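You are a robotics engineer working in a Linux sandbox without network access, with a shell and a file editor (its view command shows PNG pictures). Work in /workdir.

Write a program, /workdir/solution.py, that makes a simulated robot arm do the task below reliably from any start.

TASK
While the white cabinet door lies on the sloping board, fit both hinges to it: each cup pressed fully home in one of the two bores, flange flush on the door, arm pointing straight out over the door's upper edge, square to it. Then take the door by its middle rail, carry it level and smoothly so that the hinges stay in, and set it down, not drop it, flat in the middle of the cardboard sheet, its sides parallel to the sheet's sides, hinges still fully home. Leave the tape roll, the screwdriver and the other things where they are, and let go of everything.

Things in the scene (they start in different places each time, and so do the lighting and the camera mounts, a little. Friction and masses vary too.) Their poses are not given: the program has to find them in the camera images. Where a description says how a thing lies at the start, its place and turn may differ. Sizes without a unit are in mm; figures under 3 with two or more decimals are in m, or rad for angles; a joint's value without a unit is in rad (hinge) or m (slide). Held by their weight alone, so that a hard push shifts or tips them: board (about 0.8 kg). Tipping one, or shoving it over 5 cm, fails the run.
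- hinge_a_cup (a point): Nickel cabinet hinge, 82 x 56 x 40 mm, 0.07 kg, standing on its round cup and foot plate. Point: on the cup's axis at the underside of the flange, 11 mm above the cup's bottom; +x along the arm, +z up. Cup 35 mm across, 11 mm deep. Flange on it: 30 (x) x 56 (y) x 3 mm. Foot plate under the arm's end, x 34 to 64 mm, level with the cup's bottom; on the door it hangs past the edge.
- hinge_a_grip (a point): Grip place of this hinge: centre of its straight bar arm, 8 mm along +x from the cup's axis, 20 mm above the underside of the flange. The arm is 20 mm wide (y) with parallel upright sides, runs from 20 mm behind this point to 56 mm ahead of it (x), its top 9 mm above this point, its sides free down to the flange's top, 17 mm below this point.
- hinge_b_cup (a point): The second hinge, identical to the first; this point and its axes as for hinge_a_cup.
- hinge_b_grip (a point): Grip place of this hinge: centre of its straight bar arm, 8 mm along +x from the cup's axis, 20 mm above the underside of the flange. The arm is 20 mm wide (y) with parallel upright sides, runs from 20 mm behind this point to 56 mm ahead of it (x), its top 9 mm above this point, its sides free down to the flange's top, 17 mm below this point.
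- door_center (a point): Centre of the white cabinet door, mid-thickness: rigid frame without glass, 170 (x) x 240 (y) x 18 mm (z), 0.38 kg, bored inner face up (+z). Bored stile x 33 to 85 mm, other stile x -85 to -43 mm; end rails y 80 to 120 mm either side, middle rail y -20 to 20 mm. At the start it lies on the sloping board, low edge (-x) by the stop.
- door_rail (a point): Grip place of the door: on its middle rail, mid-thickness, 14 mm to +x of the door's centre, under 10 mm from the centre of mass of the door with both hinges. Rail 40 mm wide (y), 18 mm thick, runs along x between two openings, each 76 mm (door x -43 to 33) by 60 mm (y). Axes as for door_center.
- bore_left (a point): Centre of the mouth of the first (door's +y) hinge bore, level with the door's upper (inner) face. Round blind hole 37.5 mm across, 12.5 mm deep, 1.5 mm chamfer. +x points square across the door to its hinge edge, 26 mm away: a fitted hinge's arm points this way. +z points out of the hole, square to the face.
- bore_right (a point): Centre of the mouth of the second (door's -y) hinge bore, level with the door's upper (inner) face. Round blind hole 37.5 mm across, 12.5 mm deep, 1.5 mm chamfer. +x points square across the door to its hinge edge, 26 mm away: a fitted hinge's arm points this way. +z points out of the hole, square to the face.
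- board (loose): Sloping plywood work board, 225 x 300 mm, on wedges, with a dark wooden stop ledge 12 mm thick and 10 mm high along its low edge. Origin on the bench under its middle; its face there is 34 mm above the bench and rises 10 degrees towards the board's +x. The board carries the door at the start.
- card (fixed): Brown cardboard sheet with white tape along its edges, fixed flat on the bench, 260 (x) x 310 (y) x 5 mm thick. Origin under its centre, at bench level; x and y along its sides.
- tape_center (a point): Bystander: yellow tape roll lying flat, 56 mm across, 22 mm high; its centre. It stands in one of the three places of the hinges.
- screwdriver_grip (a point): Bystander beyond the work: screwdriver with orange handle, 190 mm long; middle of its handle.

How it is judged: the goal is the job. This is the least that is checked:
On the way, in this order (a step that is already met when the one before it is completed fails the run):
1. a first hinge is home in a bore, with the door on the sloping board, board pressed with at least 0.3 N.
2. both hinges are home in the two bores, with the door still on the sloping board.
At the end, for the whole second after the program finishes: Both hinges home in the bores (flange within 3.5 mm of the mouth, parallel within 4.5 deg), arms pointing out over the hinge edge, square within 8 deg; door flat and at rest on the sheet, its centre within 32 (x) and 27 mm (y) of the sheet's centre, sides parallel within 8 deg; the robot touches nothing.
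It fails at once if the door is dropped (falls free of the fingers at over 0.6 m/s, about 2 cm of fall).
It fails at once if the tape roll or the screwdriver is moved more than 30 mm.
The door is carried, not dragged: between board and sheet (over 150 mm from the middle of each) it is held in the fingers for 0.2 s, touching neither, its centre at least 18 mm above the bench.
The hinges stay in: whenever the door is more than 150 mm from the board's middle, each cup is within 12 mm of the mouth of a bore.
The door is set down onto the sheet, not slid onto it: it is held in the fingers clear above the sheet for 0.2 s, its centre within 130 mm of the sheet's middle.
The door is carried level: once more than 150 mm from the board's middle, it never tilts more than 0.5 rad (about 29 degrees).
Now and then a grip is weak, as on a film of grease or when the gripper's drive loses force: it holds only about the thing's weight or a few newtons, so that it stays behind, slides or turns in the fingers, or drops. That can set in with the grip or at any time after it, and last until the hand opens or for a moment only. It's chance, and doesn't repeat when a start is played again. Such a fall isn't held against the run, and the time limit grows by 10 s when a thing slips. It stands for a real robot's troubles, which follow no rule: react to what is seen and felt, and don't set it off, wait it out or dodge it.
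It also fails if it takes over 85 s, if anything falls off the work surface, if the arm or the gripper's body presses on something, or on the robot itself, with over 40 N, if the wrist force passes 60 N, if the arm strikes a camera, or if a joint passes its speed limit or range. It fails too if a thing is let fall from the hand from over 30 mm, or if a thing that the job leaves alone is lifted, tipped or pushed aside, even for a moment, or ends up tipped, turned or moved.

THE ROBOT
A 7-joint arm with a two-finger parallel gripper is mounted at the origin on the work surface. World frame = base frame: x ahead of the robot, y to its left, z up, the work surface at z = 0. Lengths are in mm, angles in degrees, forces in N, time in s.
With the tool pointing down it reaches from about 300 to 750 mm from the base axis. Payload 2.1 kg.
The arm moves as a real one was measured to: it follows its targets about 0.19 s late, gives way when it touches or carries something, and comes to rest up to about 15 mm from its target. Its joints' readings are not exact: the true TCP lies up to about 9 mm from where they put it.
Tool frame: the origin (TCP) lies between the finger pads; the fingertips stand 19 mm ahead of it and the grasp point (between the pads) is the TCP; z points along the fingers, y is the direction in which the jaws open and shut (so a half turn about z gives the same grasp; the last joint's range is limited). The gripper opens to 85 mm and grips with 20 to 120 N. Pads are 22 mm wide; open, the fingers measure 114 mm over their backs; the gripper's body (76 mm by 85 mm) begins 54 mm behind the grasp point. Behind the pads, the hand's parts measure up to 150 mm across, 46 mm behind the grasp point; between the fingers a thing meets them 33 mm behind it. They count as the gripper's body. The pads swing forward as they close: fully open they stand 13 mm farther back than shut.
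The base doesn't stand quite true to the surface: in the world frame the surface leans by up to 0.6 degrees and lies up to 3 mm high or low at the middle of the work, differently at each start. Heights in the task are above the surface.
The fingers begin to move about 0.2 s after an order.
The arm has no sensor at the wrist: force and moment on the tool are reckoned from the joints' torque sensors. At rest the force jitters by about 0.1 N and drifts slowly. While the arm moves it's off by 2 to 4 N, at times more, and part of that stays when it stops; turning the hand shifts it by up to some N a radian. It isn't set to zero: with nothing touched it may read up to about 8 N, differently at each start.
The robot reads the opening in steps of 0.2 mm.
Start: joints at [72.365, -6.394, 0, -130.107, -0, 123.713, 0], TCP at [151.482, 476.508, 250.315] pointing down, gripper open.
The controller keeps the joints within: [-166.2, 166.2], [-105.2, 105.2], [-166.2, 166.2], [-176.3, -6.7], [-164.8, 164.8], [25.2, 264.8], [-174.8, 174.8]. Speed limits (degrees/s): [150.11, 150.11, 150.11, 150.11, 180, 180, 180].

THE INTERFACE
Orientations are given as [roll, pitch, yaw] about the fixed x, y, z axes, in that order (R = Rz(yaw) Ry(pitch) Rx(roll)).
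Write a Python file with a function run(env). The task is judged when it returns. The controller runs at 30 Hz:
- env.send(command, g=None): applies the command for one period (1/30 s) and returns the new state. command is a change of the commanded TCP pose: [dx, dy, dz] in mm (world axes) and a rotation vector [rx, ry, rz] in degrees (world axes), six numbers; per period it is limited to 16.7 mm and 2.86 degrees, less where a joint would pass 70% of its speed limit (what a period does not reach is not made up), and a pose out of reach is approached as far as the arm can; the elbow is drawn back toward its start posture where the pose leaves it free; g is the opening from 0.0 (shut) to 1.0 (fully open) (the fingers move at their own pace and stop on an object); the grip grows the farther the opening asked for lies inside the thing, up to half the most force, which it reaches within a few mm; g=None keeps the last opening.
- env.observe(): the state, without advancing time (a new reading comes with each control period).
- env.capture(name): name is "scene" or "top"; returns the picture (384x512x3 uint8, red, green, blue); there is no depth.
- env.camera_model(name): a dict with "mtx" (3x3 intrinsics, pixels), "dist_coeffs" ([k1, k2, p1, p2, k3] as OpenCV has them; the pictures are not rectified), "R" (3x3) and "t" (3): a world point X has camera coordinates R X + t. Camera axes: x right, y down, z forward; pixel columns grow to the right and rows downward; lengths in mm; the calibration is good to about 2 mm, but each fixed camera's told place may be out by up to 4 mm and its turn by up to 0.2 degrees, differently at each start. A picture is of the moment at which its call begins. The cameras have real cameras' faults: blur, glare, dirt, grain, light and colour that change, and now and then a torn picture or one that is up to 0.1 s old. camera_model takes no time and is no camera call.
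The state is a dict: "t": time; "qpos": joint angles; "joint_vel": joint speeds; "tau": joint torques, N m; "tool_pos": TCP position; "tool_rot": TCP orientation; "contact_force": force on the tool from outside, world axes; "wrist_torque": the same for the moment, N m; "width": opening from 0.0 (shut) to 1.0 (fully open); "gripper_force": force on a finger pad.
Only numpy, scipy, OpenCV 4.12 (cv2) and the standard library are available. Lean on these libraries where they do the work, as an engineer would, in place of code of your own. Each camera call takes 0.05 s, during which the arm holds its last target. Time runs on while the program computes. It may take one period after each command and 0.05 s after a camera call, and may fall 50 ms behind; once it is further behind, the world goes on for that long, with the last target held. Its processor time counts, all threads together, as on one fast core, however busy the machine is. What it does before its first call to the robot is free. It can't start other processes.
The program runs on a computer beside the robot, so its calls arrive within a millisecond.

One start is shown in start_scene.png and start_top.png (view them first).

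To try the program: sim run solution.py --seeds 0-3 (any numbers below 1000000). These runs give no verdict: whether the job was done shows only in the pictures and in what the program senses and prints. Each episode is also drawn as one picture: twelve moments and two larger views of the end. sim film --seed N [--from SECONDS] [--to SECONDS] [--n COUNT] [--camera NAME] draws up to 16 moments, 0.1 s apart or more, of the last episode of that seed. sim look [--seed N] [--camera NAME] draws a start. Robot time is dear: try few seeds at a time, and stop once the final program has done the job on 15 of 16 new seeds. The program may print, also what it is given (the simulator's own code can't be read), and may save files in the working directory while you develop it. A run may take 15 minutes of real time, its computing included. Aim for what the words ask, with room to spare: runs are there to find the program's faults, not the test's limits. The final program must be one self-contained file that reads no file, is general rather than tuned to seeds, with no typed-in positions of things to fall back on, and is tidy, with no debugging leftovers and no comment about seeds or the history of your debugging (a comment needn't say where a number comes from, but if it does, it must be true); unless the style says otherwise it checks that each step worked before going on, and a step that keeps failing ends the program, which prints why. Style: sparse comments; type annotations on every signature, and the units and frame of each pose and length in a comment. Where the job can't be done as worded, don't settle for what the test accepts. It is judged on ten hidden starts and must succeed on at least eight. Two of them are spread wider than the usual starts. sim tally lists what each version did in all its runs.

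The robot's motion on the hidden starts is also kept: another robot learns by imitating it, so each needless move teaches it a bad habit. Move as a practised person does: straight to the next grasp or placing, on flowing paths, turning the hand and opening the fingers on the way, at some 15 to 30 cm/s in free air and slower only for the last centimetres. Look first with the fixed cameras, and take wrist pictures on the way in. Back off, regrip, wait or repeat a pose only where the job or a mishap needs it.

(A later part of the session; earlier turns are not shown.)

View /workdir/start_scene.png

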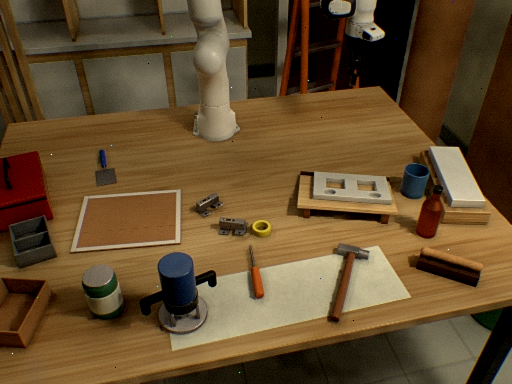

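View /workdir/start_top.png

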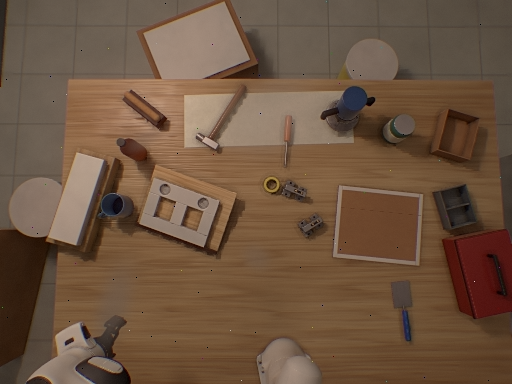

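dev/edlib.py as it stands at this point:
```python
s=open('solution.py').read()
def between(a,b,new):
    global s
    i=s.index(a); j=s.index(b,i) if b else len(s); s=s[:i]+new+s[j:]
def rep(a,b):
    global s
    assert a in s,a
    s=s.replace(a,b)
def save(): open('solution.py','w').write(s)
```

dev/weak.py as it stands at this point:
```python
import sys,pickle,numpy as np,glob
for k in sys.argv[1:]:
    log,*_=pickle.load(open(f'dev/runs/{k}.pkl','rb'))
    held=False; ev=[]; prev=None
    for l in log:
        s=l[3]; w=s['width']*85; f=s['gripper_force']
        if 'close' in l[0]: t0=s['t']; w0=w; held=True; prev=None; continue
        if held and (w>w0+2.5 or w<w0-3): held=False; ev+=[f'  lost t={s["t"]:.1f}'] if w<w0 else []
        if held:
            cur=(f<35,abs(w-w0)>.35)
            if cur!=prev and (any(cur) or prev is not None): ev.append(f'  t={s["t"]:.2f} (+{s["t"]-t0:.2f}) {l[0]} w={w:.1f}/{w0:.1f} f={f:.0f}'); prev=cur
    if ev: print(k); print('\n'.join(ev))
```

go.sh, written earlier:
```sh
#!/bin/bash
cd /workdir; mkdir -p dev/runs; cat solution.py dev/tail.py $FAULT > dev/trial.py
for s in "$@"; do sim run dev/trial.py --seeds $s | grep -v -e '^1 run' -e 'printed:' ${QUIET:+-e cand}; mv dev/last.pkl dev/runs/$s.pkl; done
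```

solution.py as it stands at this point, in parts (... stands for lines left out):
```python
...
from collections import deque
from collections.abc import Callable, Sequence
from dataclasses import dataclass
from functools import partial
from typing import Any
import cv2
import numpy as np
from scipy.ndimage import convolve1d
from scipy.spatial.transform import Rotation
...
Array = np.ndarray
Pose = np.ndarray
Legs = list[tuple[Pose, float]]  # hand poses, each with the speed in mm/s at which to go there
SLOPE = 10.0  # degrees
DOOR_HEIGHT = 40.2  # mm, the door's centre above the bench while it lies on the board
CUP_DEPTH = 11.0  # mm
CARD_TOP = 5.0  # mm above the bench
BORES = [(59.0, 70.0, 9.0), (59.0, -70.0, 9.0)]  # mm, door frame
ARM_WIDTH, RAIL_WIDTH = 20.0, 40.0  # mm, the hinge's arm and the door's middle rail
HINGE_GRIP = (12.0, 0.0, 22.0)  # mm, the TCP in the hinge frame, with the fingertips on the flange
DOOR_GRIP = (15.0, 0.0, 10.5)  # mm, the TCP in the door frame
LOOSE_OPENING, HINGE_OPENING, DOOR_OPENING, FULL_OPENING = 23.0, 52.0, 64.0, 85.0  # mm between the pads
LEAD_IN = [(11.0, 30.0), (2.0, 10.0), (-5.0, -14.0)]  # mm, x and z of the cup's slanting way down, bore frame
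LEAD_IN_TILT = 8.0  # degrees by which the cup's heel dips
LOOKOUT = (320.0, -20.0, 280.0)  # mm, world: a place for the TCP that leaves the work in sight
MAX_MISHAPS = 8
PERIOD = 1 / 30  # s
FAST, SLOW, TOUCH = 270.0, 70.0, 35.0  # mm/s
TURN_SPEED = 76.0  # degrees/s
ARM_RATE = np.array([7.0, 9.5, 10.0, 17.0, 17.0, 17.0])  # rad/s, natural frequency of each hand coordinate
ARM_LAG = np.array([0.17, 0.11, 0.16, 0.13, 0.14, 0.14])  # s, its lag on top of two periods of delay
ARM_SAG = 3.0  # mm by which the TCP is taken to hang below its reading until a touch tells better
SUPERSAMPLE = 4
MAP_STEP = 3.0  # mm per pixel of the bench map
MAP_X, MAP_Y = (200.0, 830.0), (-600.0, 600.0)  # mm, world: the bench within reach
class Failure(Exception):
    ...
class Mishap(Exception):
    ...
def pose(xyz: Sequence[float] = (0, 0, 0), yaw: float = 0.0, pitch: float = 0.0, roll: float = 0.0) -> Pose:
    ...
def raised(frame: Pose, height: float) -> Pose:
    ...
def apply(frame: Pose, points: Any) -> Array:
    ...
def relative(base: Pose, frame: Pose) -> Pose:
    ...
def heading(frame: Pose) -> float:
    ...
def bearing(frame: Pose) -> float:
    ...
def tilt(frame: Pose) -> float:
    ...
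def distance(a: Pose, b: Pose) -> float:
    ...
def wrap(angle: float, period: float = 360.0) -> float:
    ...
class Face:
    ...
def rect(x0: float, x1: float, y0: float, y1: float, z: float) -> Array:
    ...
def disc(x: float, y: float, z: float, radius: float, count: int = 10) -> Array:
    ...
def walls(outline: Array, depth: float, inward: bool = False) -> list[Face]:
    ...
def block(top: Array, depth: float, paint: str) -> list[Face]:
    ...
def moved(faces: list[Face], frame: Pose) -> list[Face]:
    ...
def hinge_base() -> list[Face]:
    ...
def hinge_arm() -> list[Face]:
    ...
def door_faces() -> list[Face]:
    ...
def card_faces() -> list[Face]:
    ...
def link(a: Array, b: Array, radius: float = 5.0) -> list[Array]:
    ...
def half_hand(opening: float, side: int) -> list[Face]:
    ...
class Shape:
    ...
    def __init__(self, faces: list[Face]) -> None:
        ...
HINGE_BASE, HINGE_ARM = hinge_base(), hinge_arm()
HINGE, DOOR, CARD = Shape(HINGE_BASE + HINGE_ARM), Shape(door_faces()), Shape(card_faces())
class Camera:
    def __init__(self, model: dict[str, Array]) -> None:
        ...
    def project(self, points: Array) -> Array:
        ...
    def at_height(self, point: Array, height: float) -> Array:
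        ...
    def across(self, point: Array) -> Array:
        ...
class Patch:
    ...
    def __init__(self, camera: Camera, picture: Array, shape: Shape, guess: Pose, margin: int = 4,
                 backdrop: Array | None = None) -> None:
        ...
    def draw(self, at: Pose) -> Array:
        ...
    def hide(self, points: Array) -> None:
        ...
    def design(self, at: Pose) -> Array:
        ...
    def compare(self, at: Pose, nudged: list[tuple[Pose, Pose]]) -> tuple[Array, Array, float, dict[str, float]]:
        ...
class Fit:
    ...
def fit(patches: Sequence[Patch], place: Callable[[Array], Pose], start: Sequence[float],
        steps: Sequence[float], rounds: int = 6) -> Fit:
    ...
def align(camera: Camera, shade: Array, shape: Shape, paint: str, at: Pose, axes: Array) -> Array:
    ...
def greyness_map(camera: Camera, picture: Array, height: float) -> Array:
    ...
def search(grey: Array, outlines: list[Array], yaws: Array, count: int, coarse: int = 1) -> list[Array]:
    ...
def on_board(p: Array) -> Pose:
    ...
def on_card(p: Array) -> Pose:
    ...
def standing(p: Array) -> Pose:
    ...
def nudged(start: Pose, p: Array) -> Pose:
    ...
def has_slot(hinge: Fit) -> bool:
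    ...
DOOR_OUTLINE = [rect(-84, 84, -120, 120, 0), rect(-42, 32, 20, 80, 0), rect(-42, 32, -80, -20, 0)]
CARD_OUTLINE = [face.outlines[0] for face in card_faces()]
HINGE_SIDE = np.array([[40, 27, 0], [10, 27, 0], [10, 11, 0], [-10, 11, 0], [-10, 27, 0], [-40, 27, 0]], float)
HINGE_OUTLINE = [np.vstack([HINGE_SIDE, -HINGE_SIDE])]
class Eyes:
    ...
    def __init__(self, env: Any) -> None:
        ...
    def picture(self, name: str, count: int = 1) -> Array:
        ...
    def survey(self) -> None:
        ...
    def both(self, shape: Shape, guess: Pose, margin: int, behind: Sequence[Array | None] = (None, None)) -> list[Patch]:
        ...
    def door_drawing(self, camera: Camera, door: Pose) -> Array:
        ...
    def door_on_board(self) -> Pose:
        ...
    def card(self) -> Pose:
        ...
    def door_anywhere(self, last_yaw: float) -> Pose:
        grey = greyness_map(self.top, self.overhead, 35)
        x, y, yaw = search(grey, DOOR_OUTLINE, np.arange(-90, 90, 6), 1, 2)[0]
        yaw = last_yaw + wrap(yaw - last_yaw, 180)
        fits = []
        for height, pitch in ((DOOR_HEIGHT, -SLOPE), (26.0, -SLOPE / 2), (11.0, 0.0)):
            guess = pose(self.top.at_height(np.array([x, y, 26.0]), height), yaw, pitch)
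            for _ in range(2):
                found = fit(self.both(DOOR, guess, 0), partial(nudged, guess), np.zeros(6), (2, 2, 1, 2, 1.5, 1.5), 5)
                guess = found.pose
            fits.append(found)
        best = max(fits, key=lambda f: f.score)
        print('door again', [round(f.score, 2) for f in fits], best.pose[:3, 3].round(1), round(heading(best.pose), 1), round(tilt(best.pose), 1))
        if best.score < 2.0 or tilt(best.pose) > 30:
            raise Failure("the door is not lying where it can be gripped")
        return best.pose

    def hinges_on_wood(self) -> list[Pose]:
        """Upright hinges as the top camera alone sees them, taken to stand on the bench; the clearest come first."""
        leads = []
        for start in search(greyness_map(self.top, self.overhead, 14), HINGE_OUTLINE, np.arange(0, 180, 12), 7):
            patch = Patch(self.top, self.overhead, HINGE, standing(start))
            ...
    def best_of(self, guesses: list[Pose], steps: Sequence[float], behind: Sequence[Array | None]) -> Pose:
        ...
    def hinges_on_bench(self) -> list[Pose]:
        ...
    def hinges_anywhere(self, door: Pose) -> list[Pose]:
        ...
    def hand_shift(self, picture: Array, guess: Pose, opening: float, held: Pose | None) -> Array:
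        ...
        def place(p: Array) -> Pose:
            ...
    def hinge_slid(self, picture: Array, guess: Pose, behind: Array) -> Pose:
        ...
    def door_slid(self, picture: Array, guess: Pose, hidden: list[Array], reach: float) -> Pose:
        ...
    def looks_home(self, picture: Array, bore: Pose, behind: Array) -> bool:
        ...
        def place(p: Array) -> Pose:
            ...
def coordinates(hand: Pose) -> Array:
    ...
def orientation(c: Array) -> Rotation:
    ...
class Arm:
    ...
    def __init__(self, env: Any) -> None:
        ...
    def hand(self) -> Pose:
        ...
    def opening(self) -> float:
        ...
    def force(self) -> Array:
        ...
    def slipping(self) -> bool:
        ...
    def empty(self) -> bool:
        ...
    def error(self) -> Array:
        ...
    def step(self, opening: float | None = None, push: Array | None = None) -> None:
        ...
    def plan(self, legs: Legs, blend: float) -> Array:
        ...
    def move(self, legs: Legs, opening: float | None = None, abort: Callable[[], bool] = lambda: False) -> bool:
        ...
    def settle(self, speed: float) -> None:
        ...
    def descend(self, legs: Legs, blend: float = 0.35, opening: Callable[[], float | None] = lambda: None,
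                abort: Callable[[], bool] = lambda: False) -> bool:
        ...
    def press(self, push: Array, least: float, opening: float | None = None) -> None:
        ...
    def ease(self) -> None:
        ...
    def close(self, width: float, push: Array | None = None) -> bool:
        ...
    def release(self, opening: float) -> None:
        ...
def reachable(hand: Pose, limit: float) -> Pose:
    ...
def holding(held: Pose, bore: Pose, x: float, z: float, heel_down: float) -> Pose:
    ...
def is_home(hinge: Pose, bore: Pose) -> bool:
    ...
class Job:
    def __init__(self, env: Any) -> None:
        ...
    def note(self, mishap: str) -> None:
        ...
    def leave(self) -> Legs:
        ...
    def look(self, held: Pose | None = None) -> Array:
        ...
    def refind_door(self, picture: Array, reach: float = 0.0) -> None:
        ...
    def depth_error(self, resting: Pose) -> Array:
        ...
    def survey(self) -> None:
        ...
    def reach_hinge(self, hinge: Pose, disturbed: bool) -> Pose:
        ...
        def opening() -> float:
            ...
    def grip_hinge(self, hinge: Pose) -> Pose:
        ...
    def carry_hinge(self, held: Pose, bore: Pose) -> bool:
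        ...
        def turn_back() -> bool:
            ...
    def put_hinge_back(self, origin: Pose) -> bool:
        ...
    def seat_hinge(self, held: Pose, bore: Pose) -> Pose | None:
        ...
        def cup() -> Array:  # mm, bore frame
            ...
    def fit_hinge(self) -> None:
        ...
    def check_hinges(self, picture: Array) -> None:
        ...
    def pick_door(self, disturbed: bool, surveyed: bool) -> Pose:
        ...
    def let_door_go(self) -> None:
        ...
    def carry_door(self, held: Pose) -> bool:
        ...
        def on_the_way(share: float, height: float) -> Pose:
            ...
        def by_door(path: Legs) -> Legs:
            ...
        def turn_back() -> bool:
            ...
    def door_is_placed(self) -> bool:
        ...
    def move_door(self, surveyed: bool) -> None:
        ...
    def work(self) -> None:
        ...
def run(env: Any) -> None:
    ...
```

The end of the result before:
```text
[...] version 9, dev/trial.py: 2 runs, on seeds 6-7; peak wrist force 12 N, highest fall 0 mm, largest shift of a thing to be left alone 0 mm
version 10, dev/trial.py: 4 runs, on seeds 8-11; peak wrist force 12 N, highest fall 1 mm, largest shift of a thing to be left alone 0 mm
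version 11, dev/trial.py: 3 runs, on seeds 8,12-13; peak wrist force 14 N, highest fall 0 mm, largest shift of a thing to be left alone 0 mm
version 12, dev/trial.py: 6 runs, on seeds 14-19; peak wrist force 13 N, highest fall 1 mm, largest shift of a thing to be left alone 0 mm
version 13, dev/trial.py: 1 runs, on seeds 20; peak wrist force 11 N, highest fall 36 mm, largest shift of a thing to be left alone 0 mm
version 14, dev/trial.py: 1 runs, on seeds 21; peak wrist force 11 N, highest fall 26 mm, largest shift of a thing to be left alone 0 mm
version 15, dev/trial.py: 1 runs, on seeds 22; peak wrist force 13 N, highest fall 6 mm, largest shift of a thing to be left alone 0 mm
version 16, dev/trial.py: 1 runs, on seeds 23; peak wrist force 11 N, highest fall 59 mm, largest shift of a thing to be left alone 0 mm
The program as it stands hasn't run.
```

```bash
cd /workdir && cat -n solution.py | sed -n 768,819p; python dev/dump.py 20 0 1 1 | head -3; cat dev/dump.py
```

```text
   768	        self.arm = Arm(env)
   769	        self.way_out: Legs = []  # takes the fingers clear of what they last let go
   770	        self.mishaps = 0
   771	
   772	    def note(self, mishap: str) -> None:
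   773	        print(f"{self.arm.state['t']:.1f} s: {mishap}")
   774	        self.mishaps += 1
   775	        if self.mishaps > MAX_MISHAPS:
   776	            raise Failure(f"too many things went wrong, the last being: {mishap}")
   777	
   778	    def leave(self) -> Legs:
   779	        legs, self.way_out = self.way_out, []
   780	        return legs
   781	
   782	    def look(self, held: Pose | None = None) -> Array:
   783	        """Correct the hand's offset from a scene picture, and return the picture."""
   784	        arm = self.arm
   785	        arm.state = self.env.observe()
   786	        guess, picture = arm.hand(), self.eyes.picture("scene")
   787	        arm.offset = arm.offset + self.eyes.hand_shift(picture, guess, arm.opening(), held)
   788	        return picture
   789	
   790	    def refind_door(self, picture: Array, reach: float = 0.0) -> None:
   791	        opening = self.arm.opening()
   792	        hidden = [apply(self.arm.hand(), Shape(half_hand(opening, 1) + half_hand(opening, -1)).points)]
   793	        hidden += [apply(self.door @ pose(b), HINGE.points) for b in BORES if b not in self.empty_bores[1:]]
   794	        self.door = self.eyes.door_slid(picture, self.door, hidden, reach)
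   795	
   796	    def depth_error(self, resting: Pose) -> Array:
   797	        """For a hand that rests on the xy plane of this pose: the shift along the scene camera's line of sight,
   798	        in mm along world axes, that puts it there. It is the part of the hand's offset that pictures miss."""
   799	        hand = self.arm.hand()
   800	        sight = hand[:3, 3] - self.eyes.scene.centre
   801	        return -sight * relative(resting, hand)[2, 3] / (sight @ resting[:3, 2])
   802	
   803	    def survey(self) -> None:
   804	        """Draw the hand back and find the door and the hinges again."""
   805	        arm = self.arm
   806	        clear = arm.hand() @ pose((0, 0, max(15, 135 - arm.hand()[2, 3])))
   807	        self.way_out = []
   808	        arm.move([(clear, 180), (pose(LOOKOUT), FAST)], max(arm.opening(), 34.0))
   809	        self.eyes.survey()
   810	        self.door = self.eyes.door_anywhere(heading(self.door))
   811	        hinges = self.eyes.hinges_anywhere(self.door)
   812	        self.empty_bores = [b for b in BORES if not any(is_home(h, self.door @ pose(b)) for h in hinges)]
   813	        self.loose = [h for h in hinges if not any(is_home(h, self.door @ pose(b)) for b in BORES)]
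   814	        for h in hinges:
   815	            r = min((relative(self.door @ pose(b), h) for b in BORES), key=lambda r: np.linalg.norm(r[:3, 3]))
   816	            print('  SEAT', r[:3, 3].round(1), 'tilt', round(tilt(r), 1), 'yaw', round(heading(r), 1))
   817	        if len(hinges) < 2 or any(tilt(h) > 30 for h in self.loose):
   818	            raise Failure("a hinge has fallen over or is out of sight")
   819	
import sys,pickle,numpy as np
log,*_=pickle.load(open(f'dev/runs/{sys.argv[1]}.pkl','rb'))
np.set_printoptions(suppress=True,linewidth=200)
for l in [l for l in log if float(sys.argv[2])<l[3]['t']<float(sys.argv[3])][::int(sys.argv[4])]:
    s=l[3]; print(round(s['t'],2),l[0].split('/')[-1],l[1][:3].round(1),s['tool_pos'].round(1),s['tool_rot'].round(1),(s['contact_force']-l[4]).round(1),s['wrist_torque'].round(2),round(s['width']*85,1),round(s['gripper_force'],1))
```

```bash
cd /workdir && cat > dev/ed.py <<'EOF'
from edlib import *
rep('''            raise Failure("the door is not lying where it can be gripped")
        return best.pose
''','''            raise Failure("the door is not lying where it can be gripped")
        # While the door lies on the board, its height and slope are better known than seen.
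        start = np.r_[best.pose[:2, 3], heading(best.pose)]
        askew = relative(on_board(start), best.pose)
        if abs(askew[2, 3]) < 5 and tilt(askew) < 4:
            return fit(self.both(DOOR, best.pose, 0), on_board, start, (1.5, 1.5, 0.8)).pose
        return best.pose
''')
save()
EOF
python dev/ed.py; FAULT=dev/f_hturn.py dev/go.sh 24; FAULT=dev/f_dturn.py dev/go.sh 25
```

```text
seed 24: ran (42.02 s, 1.93 s of it while the program computed)
  peaks (forces smoothed over 0.04 s; joint_speed as a share of its limit): {'wrist_N': 18.62, 'joint_speed': 0.34}
    door [409.6 330.6   3.2] [ 4.7 -7.1  0.6] 4.64 4.72
    card [ 448.6 -309.3   -1.9] 3.56
      leads [(0.94, [425.0, 50.0, 11.0]), (1.05, [673.0, -61.0, 11.0])]
      heights [4.04]
      heights [3.95]
    hinges [([672.1, -61.2, 11.2], -76), ([424.8, 49.3, 9.9], -51)]
      hand [8.9 4.3] 3.71
      t=5.4 landed True [-1.1 -1.8  0.5] 34.0
      t=5.9 grasp 18.9 -9.2 OFF [-5.5 10.3 -3.2]
    6.7 s: the hinge slips: gripping it anew
       FAULT ended 6.7
      hand [0.2 0.1] 3.69
      hinge slid [([-23.4, 2.2, 0.5], 1.75), ([1.2, 1.2, 0.2], 2.85), ([1.6, 0.0, 0.9], 2.85), ([1.6, 0.4, 0.6], 2.88), ([1.6, 0.1, 0.8], 2.86)]
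      t=11.2 landed True [ 0.1 -0.5 -1.3] 34.0
      t=11.7 grasp 18.9 -12.1 OFF [-5.6 10.5 -3.3]
      hand [-2.1  0.2] 4.39
      t=15.8 touch True [ 0.6 -0.5  3.3] [-4.5 -3.  10.2] OFF [-6.9  8.9 -3.2]
      t=15.8 slid [ 0.6 -0.5  3.3] [-4.5 -3.  10.2]
      t=16.8 straight [ 0.8 -0.5  2.3] [-3.  -2.3  6.4]
      t=16.8 HOME [ 0.8 -0.5  2.3] [-3.  -2.3  6.4]
      door slid [-1.8  0.6  0.3] 2.68
      hand [ 5.2 -2.9] 4.29
      t=21.6 landed True [-1.  -2.4 -0.5] 34.0
      t=22.1 grasp 18.9 -10.8 OFF [-3.2 13.5 -4.5]
      hand [-4.5  2.6] 4.97
      t=25.9 touch True [-0.2 -0.1  8.8] [-1.8 -0.7  4.6] OFF [-7.9 10.6 -3.6]
      t=27.1 slid [-4.7  2.5  6.9] [0.1 0.5 3.8]
      t=28.0 straight [-6.   0.5 -1.3] [-5.8 -0.4  5.8]
      t=28.0 HOME [-6.   0.5 -1.3] [-5.8 -0.4  5.8]
      door slid [ 0.1 -1.9 -0.2] 3.86
      fitted [ 1.   1.6 -3. ] 4.0
      fitted [-0.2  1.7 -2.3] 3.79
      t=30.7 door grasp 38.4 [-16.6  -2.4 -11.2] [-0.7 -0.1 -0.6]
      t=35.6 down [-13.   -1.9  -2.1] [ 0.9 -0.5  4.5]
      door slid [-4.7  3.3 -0.9] 4.18
      fitted [-2.7  2.1  1.3] 3.52
      fitted [-3.8  1.2  2.4] 3.38
      PLACED [-4.7  3.3  9. ] -0.9 0.0
      PLACED [-4.7  3.3  9. ] -0.9 0.0
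    Done: both hinges are home and the door lies on the sheet.
    END t=37.0
    door again [2.52, 3.17, 3.1] [ 441.1 -306.8   11.8] -2.7 1.8
      at bore [-1.1 -2.4  3. ] 1.17 True
      heights [3.52 3.01 2.85]
      at bore [-0.9 -4.1  2.6] 0.99 True
      heights [3.44 2.95 2.87]
      SEAT [ 0.5 -1.5  0. ] tilt 0.0 yaw 2.4
      SEAT [-1.  -2.9  0. ] tilt 0.0 yaw 2.1
      PLACED [-7.6  2.2  6.8] -0.8 1.8
seed 24 drawn, picture: /workdir/pics/film_50_24.png
seed 25: ran (38.99 s, 2.16 s of it while the program computed)
  peaks (forces smoothed over 0.04 s; joint_speed as a share of its limit): {'wrist_N': 14.09, 'joint_speed': 0.55}
    door [488.4 152.1  -2.1] [ 4.7 -2.1 -0.3] 4.23 4.01
    card [ 568.8 -310.4    9.8] 3.45
      leads [(1.19, [494.0, -62.0, 11.0]), (0.74, [672.0, 62.0, 11.0])]
      heights [4.33]
      heights [3.66]
    hinges [([493.4, -62.0, 12.2], -47), ([671.8, 62.1, 9.0], 39)]
      hand [5.8 3.1] 4.3
      t=5.9 landed True [-2.1 -1.6 -0.1] 34.0
      t=6.4 grasp 18.9 -8.9 OFF [-4.5  6.3 -3.2]
    6.6 s: the hinge slips: gripping it anew
      t=7.3 grasp 18.9 -9.3 OFF [-4.6  6.3 -3.3]
      hand [-1.4  0.7] 4.41
      t=11.1 touch True [-0.1  0.   1.4] [-2.9 -0.3  6.9] OFF [-6.   5.3 -3.1]
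      t=11.1 slid [-0.1  0.   1.4] [-2.9 -0.3  6.9]
      t=11.9 straight [ 0.7 -0.5 -0.1] [-1.3  0.2  5.2]
      t=11.9 HOME [ 0.7 -0.5 -0.1] [-1.3  0.2  5.2]
      door slid [-1.8 -0.7 -0.1] 3.53
      hand [ 1.6 -1.1] 4.03
      t=15.5 landed True [-0.6  0.4  1. ] 34.0
      t=16.0 grasp 18.9 -10.1 OFF [-6.4  7.1 -5.6]
      hand [-1.6  0.8] 4.68
      t=19.1 touch True [-2.1  0.5 -0.6] [-2.5 -0.2  6.4] OFF [-7.7  5.8 -5.3]
      t=19.1 slid [-2.1  0.5 -0.6] [-2.5 -0.2  6.4]
      t=19.7 straight [-0.   0.1 -1.8] [-4.3  2.3  4.7]
      t=19.7 HOME [-0.   0.1 -1.8] [-4.3  2.3  4.7]
      door slid [ 0.4 -0.3  0.1] 3.37
      fitted [ 0.8 -0.7  0.6] 4.08
      fitted [ 0.6 -0.2  0. ] 3.69
      t=22.4 door grasp 38.4 [-16.3  -0.8 -11. ] [-0.6 -0.3 -0.8]
       FAULT ended 23.3
      t=24.9 down [-3.1 -2.9  0. ] [-3.7 -0.4  6. ]
    25.3 s: the door slips: put back to be gripped anew
      hand [-0.1  0.2] 4.39
      door slid [-1.5 -2.7 -0.3] 3.6
      fitted [ 1.5 -0.2  0.5] 3.99
      fitted [ 0.8  1.  -0.3] 3.88
      t=28.2 door grasp 38.4 [-16.3  -0.4 -11.3] [-1.   0.6  0.1]
      t=32.2 down [-4.2 -5.2  2.5] [0.9 0.4 3.1]
      door slid [ 1.8 -0.8  0. ] 3.36
      fitted [-2.9  1.2  2.4] 3.84
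      fitted [-2.9  0.1 -0.5] 3.58
      PLACED [ 1.8 -0.8  9. ] 0.0 0.0
      PLACED [ 1.8 -0.8  9. ] 0.0 0.0
    Done: both hinges are home and the door lies on the sheet.
    END t=33.6
    door again [3.25, 3.12, 3.09] [ 574.1 -310.1   18.8] 10.5 2.3
      at bore [-1.8 -1.8  1.5] 1.69 True
      heights [3.45 3.24 3.11]
      at bore [-1.7 -1.6  0.5] 1.24 True
      heights [3.48 2.94 2.82]
      SEAT [-0.8 -3.3 -0. ] tilt 0.0 yaw 3.1
      SEAT [-0.2 -2.6 -0. ] tilt 0.0 yaw -0.4
      PLACED [ 5.3 -0.6 13.8] 0.7 2.3
seed 25 drawn, picture: /workdir/pics/film_51_25.png
```

```bash
cd /workdir && FAULT=dev/f_hlate.py dev/go.sh 26; FAULT=dev/f_dlate.py dev/go.sh 27; python dev/weak.py $(seq 8 19) 24 25 26 27 2>&1 | tail -40
```

```text
seed 26: ran (36.98 s, 2.01 s of it while the program computed)
  peaks (forces smoothed over 0.04 s; joint_speed as a share of its limit): {'wrist_N': 12.63, 'joint_speed': 0.67}
    door [484.4 329.2  -9.5] [8.7 2.1 0.3] 3.71 3.69
    card [ 580.9 -328.8   -3.8] 3.49
      leads [(1.43, [463.0, -54.0, 11.0]), (1.41, [595.0, -2.0, 11.0])]
      heights [4.13]
      heights [4.06]
    hinges [([463.7, -54.3, 11.3], 112), ([595.3, -2.1, 11.3], -173)]
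      hand [4.3 4.4] 4.03
      t=5.8 landed True [ 0.5  1.3 -2. ] 34.0
      t=6.3 grasp 18.9 -12.1 OFF [-3.8  5.  -0.9]
       FAULT ended 8.3
      hand [-3.   1.8] 3.13
      t=9.9 touch True [ 9.4  2.4 27.8] [0.7 0.6 3.1] OFF [-7.2  3.5 -0.2]
      t=9.9 slid [ 9.4  2.4 27.8] [0.7 0.6 3.1]
      t=11.0 straight [12.1 -0.6 24.5] [-1.1 -0.4  7.4]
      t=11.9 HOME [ 5.7 -3.5  0.2] [-5.  -5.2  2.3]
      door slid [-0.7 -2.1 -0. ] 4.14
      hand [ 3.4 -1.7] 3.96
      t=16.9 landed True [ 0.   1.2 -0.2] 34.0
      t=17.4 grasp 18.9 -12.9 OFF [-5.4  6.5 -1.5]
      hand [-2.6  1.7] 4.77
      t=21.9 touch True [0.1 1.  1.3] [-1.5  0.2  5.1] OFF [-8.3  5.  -1. ]
      t=21.9 slid [0.1 1.  1.3] [-1.5  0.2  5.1]
      t=22.7 straight [ 1.6  0.2 -0.6] [-2.  -0.4  6.5]
      t=22.7 HOME [ 1.6  0.2 -0.6] [-2.  -0.4  6.5]
      door slid [ 1.2 -0.6 -0.3] 4.47
      fitted [-0.3 -0.5 -2.3] 3.87
      fitted [ 2.1 -0.1 -1.8] 2.73
      t=25.4 door grasp 38.2 [-16.7  -2.3 -11.6] [ 0.   0.  -0.9]
      t=30.2 down [-5.1 -6.1  5.7] [0.9 0.4 3.3]
      door slid [ 0.8 -0.4  0.3] 2.49
      fitted [-0.6  1.3 -4.5] 2.68
      fitted [-1.6  2.4  1.3] 2.49
      PLACED [ 0.8 -0.4  9. ] 0.3 0.0
      PLACED [ 0.8 -0.4  9. ] 0.3 0.0
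    Done: both hinges are home and the door lies on the sheet.
    END t=31.8
    door again [2.64, 3.11, 3.11] [ 579.5 -328.8   13. ] -3.5 2.8
      at bore [-0.3 -0.8 -3.3] 1.53 True
      heights [3.42 2.98 2.97]
      at bore [ 0.2 -3.3  1.5] 1.24 True
      heights [2.83 2.69 2.82]
      SEAT [ 1.6 -0.2  0. ] tilt 0.0 yaw -2.8
      SEAT [-0.  -3.2  0. ] tilt 0.0 yaw 1.1
      PLACED [-1.3 -0.2  8. ] 0.3 2.8
seed 26 drawn, picture: /workdir/pics/film_52_26.png
seed 27: ran (34.38 s, 2.01 s of it while the program computed)
  peaks (forces smoothed over 0.04 s; joint_speed as a share of its limit): {'wrist_N': 11.4, 'joint_speed': 0.31}
    door [411.4 255.8  15.3] [-0.7  2.2  0.5] 4.49 4.51
    card [ 460.2 -318.9   -1.3] 3.74
      leads [(0.91, [488.0, -30.0, 11.0]), (1.3, [596.0, 103.0, 11.0])]
      heights [4.26]
      heights [4.51]
    hinges [([596.1, 104.5, 10.7], -102), ([487.8, -29.8, 9.4], -53)]
      hand [ 5.4 -2.5] 4.51
      t=5.8 landed True [ 0.7 -1.8  1.7] 34.0
      t=6.3 grasp 18.9 -12.5 OFF [ 1.6  5.2 -6.4]
      hand [-3.2  1.8] 5.02
      t=10.3 touch True [-0.7  1.6  1.1] [-3.6 -1.2  7. ] OFF [-1.9  3.3 -5.7]
      t=10.3 slid [-0.7  1.6  1.1] [-3.6 -1.2  7. ]
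      t=11.0 straight [-0.9  0.8 -0.1] [-2.6 -0.1  6.6]
      t=11.0 HOME [-0.9  0.8 -0.1] [-2.6 -0.1  6.6]
      door slid [-2.1 -0.7  0.4] 3.96
      hand [ 1.9 -2.3] 3.73
      t=15.4 landed True [-0.8 -0.3 -2.3] 34.0
      t=15.9 grasp 18.9 -12.1 OFF [ 2.5  4.6 -5.4]
      hand [-2.3  1. ] 5.0
      t=19.2 touch True [3.7 0.4 8.9] [-3.1 -0.5  5.5] OFF [ 0.5  2.9 -5. ]
      t=19.8 slid [-0.9  0.9  6.4] [ 1.6  0.5 -1.2]
      t=20.8 straight [-0.4  0.5 -0.2] [-1.4  0.7  6.9]
      t=20.8 HOME [-0.4  0.5 -0.2] [-1.4  0.7  6.9]
      door slid [0.7 0.1 0.2] 4.25
      fitted [ 1.1  0.2 -0.1] 4.87
      fitted [ 1.4  1.6 -3.4] 4.48
      t=23.4 door grasp 38.4 [-16.7  -1.4 -10.7] [-0.5  0.8  0.6]
       FAULT ended 25.8
      t=28.0 down [ 0.4  0.7 -0.3] [-0.8  0.1  3.4]
      door slid [11.1  6.4 -1.1] 4.35
      fitted [-2.8  1.9  0.5] 4.43
      fitted [-2.2  0.2  1.3] 4.11
      PLACED [11.1  6.4  9. ] -1.1 0.0
      PLACED [11.1  6.4  9. ] -1.1 0.0
    Done: both hinges are home and the door lies on the sheet.
    END t=29.5
    door again [3.24, 3.46, 3.41] [ 468.4 -315.8   12.4] -2.1 1.1
      at bore [-2.  -3.8  1.2] 1.57 True
      heights [3.81 3.2  3.28]
      at bore [-1.7 -4.7  1.8] 1.36 True
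      heights [3.83 3.28 3.36]
      SEAT [-0.5 -1.1  0. ] tilt 0.0 yaw 0.2
      SEAT [-1.5 -2.   0. ] tilt 0.0 yaw 1.2
      PLACED [8.1 3.3 7.4] -0.8 1.1
seed 27 drawn, picture: /workdir/pics/film_53_27.png
  t=12.50 (+5.60) fit_hi/reach_/move w=20.3/18.9 f=0
  t=23.98 (+6.33) move_d/pick_d/descen w=20.3/18.9 f=0
15
  t=11.84 (+5.43) fit_hi/reach_/move w=20.3/18.9 f=0
  t=23.86 (+6.23) move_d/pick_d/descen w=20.3/18.9 f=0
16
  t=11.11 (+5.03) fit_hi/reach_/move w=20.3/18.9 f=0
  t=20.12 (+4.60) move_d/pick_d/descen w=20.3/18.9 f=0
17
  t=10.83 (+4.80) fit_hi/reach_/move w=20.3/18.9 f=0
  t=21.08 (+5.37) move_d/pick_d/descen w=20.3/18.9 f=0
18
  t=17.53 (+0.20) fit_hi/carry_/move w=19.7/18.9 f=14
  t=18.43 (+0.20) fit_hi/carry_/move w=19.7/18.9 f=14
  t=31.85 (+4.57) move_d/carry_/descen w=39.0/38.4 f=31
  t=31.88 (+4.60) move_d/carry_/descen w=37.8/38.4 f=65
19
  t=11.18 (+5.13) fit_hi/reach_/move w=20.3/18.9 f=0
  t=20.89 (+5.10) move_d/pick_d/descen w=20.3/18.9 f=0
24
  t=6.72 (+0.83) fit_hi/carry_/move w=19.9/18.9 f=11
  t=6.95 (+1.07) fit_hi/put_hi/descen w=18.9/18.9 f=63
  t=16.97 (+5.27) fit_hi/reach_/move w=20.3/18.9 f=0
  t=28.22 (+6.13) move_d/pick_d/descen w=20.3/18.9 f=0
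25
  t=6.58 (+0.20) fit_hi/carry_/move w=19.7/18.9 f=19
  t=12.07 (+4.80) fit_hi/reach_/move w=20.3/18.9 f=1
  t=19.96 (+4.00) move_d/pick_d/descen w=20.3/18.9 f=0
  t=23.48 (+1.07) move_d/carry_/descen w=39.4/38.4 f=15
  t=23.57 (+1.17) move_d/carry_/descen w=38.2/38.4 f=65
26
  t=8.28 (+2.00) fit_hi/carry_/move w=19.9/18.9 f=6
  t=8.55 (+2.27) fit_hi/carry_/move w=17.0/18.9 f=47
  lost t=8.6
  t=22.93 (+5.60) move_d/pick_d/descen w=20.3/18.9 f=0
27
  t=11.24 (+5.00) fit_hi/reach_/move w=20.3/18.9 f=0
  t=20.99 (+5.17) move_d/pick_d/descen w=20.3/18.9 f=0
  t=25.91 (+2.47) move_d/carry_/descen w=39.6/38.4 f=15
  t=26.01 (+2.57) move_d/carry_/descen w=38.2/38.4 f=65
```

```bash
cd /workdir && cat > dev/torn.py <<'EOF'
import pickle,glob,numpy as np,cv2
n=0;out=[]
for f in sorted(glob.glob('dev/runs/*.pkl')):
    log,pics,looks,cm=pickle.load(open(f,'rb'))
    for a in (0,3):
        P=[p[2].astype('f4') for p in pics[a:a+3]]
        if len(P)<3 or len({p[0] for p in pics[a:a+3]})>1: continue
        m=np.median(P,0)
        for p in P:
            n+=1; r=np.abs(cv2.blur(p-m,(3,3))).mean((1,2))
            if r.max()>4: print(f,a,r.max().round(1),np.flatnonzero(r>3)[[0,-1]]); out.append(np.hstack([p,np.abs(p-m)*3]).clip(0,255).astype('u1'))
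print(n)
if out: cv2.imwrite('dev/a.png',np.vstack(out[:3])[...,::-1])
EOF
python dev/torn.py; sim tally | tail -6
```

```text
dev/runs/1.pkl 3 5.1 [ 58 340]
dev/runs/11.pkl 0 20.2 [  0 373]
dev/runs/11.pkl 0 38.8 [  0 383]
dev/runs/11.pkl 0 32.1 [ 11 383]
dev/runs/14.pkl 0 16.3 [ 14 383]
dev/runs/14.pkl 0 27.3 [  0 373]
dev/runs/14.pkl 0 21.0 [  0 381]
dev/runs/14.pkl 3 24.2 [  0 383]
dev/runs/14.pkl 3 30.1 [ 11 383]
dev/runs/14.pkl 3 15.3 [  0 350]
dev/runs/15.pkl 0 4.8 [  9 383]
dev/runs/17.pkl 0 7.5 [ 17 383]
dev/runs/17.pkl 0 5.2 [  0 367]
dev/runs/17.pkl 3 4.4 [ 62 349]
dev/runs/18.pkl 3 11.5 [ 16 383]
dev/runs/18.pkl 3 14.8 [  0 383]
dev/runs/18.pkl 3 7.5 [  3 356]
dev/runs/19.pkl 0 4.6 [  0 383]
dev/runs/2.pkl 0 7.0 [  4 368]
dev/runs/2.pkl 0 9.4 [ 22 383]
dev/runs/20.pkl 0 19.9 [  0 373]
dev/runs/20.pkl 0 38.9 [  0 383]
dev/runs/20.pkl 0 32.0 [ 10 383]
dev/runs/21.pkl 0 5.1 [  3 383]
dev/runs/21.pkl 0 6.1 [  9 364]
dev/runs/22.pkl 0 14.8 [  0 367]
dev/runs/22.pkl 0 29.0 [  0 383]
dev/runs/22.pkl 0 23.1 [  8 383]
dev/runs/23.pkl 0 10.0 [  0 383]
dev/runs/24.pkl 3 5.3 [ 21 368]
dev/runs/27.pkl 0 7.7 [ 17 383]
dev/runs/27.pkl 0 5.8 [ 29 368]
dev/runs/3.pkl 3 4.8 [128 351]
dev/runs/4.pkl 0 7.6 [ 22 362]
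dev/runs/4.pkl 0 11.4 [ 33 383]
dev/runs/4.pkl 0 7.8 [  2 346]
dev/runs/4.pkl 3 9.3 [ 15 382]
dev/runs/4.pkl 3 11.6 [ 26 383]
dev/runs/4.pkl 3 6.0 [130 350]
dev/runs/6.pkl 0 7.8 [  5 380]
dev/runs/6.pkl 0 5.3 [  4 383]
dev/runs/7.pkl 0 4.8 [ 13 371]
dev/runs/8.pkl 0 5.4 [ 50 380]
dev/runs/8.pkl 0 10.4 [ 16 383]
dev/runs/8.pkl 0 7.7 [  0 371]
dev/runs/9.pkl 0 5.4 [  0 383]
162
version 16, dev/trial.py: 1 runs, on seeds 23; peak wrist force 11 N, highest fall 59 mm, largest shift of a thing to be left alone 0 mm
version 17, dev/trial.py: 1 runs, on seeds 24; peak wrist force 19 N, highest fall 0 mm, largest shift of a thing to be left alone 0 mm
version 18, dev/trial.py: 1 runs, on seeds 25; peak wrist force 14 N, highest fall 0 mm, largest shift of a thing to be left alone 0 mm
version 19, dev/trial.py: 1 runs, on seeds 26; peak wrist force 13 N, highest fall 0 mm, largest shift of a thing to be left alone 0 mm
version 20, dev/trial.py: 1 runs, on seeds 27; peak wrist force 11 N, highest fall 0 mm, largest shift of a thing to be left alone 0 mm
The program as it stands hasn't run.
```

View /workdir/dev/a.png

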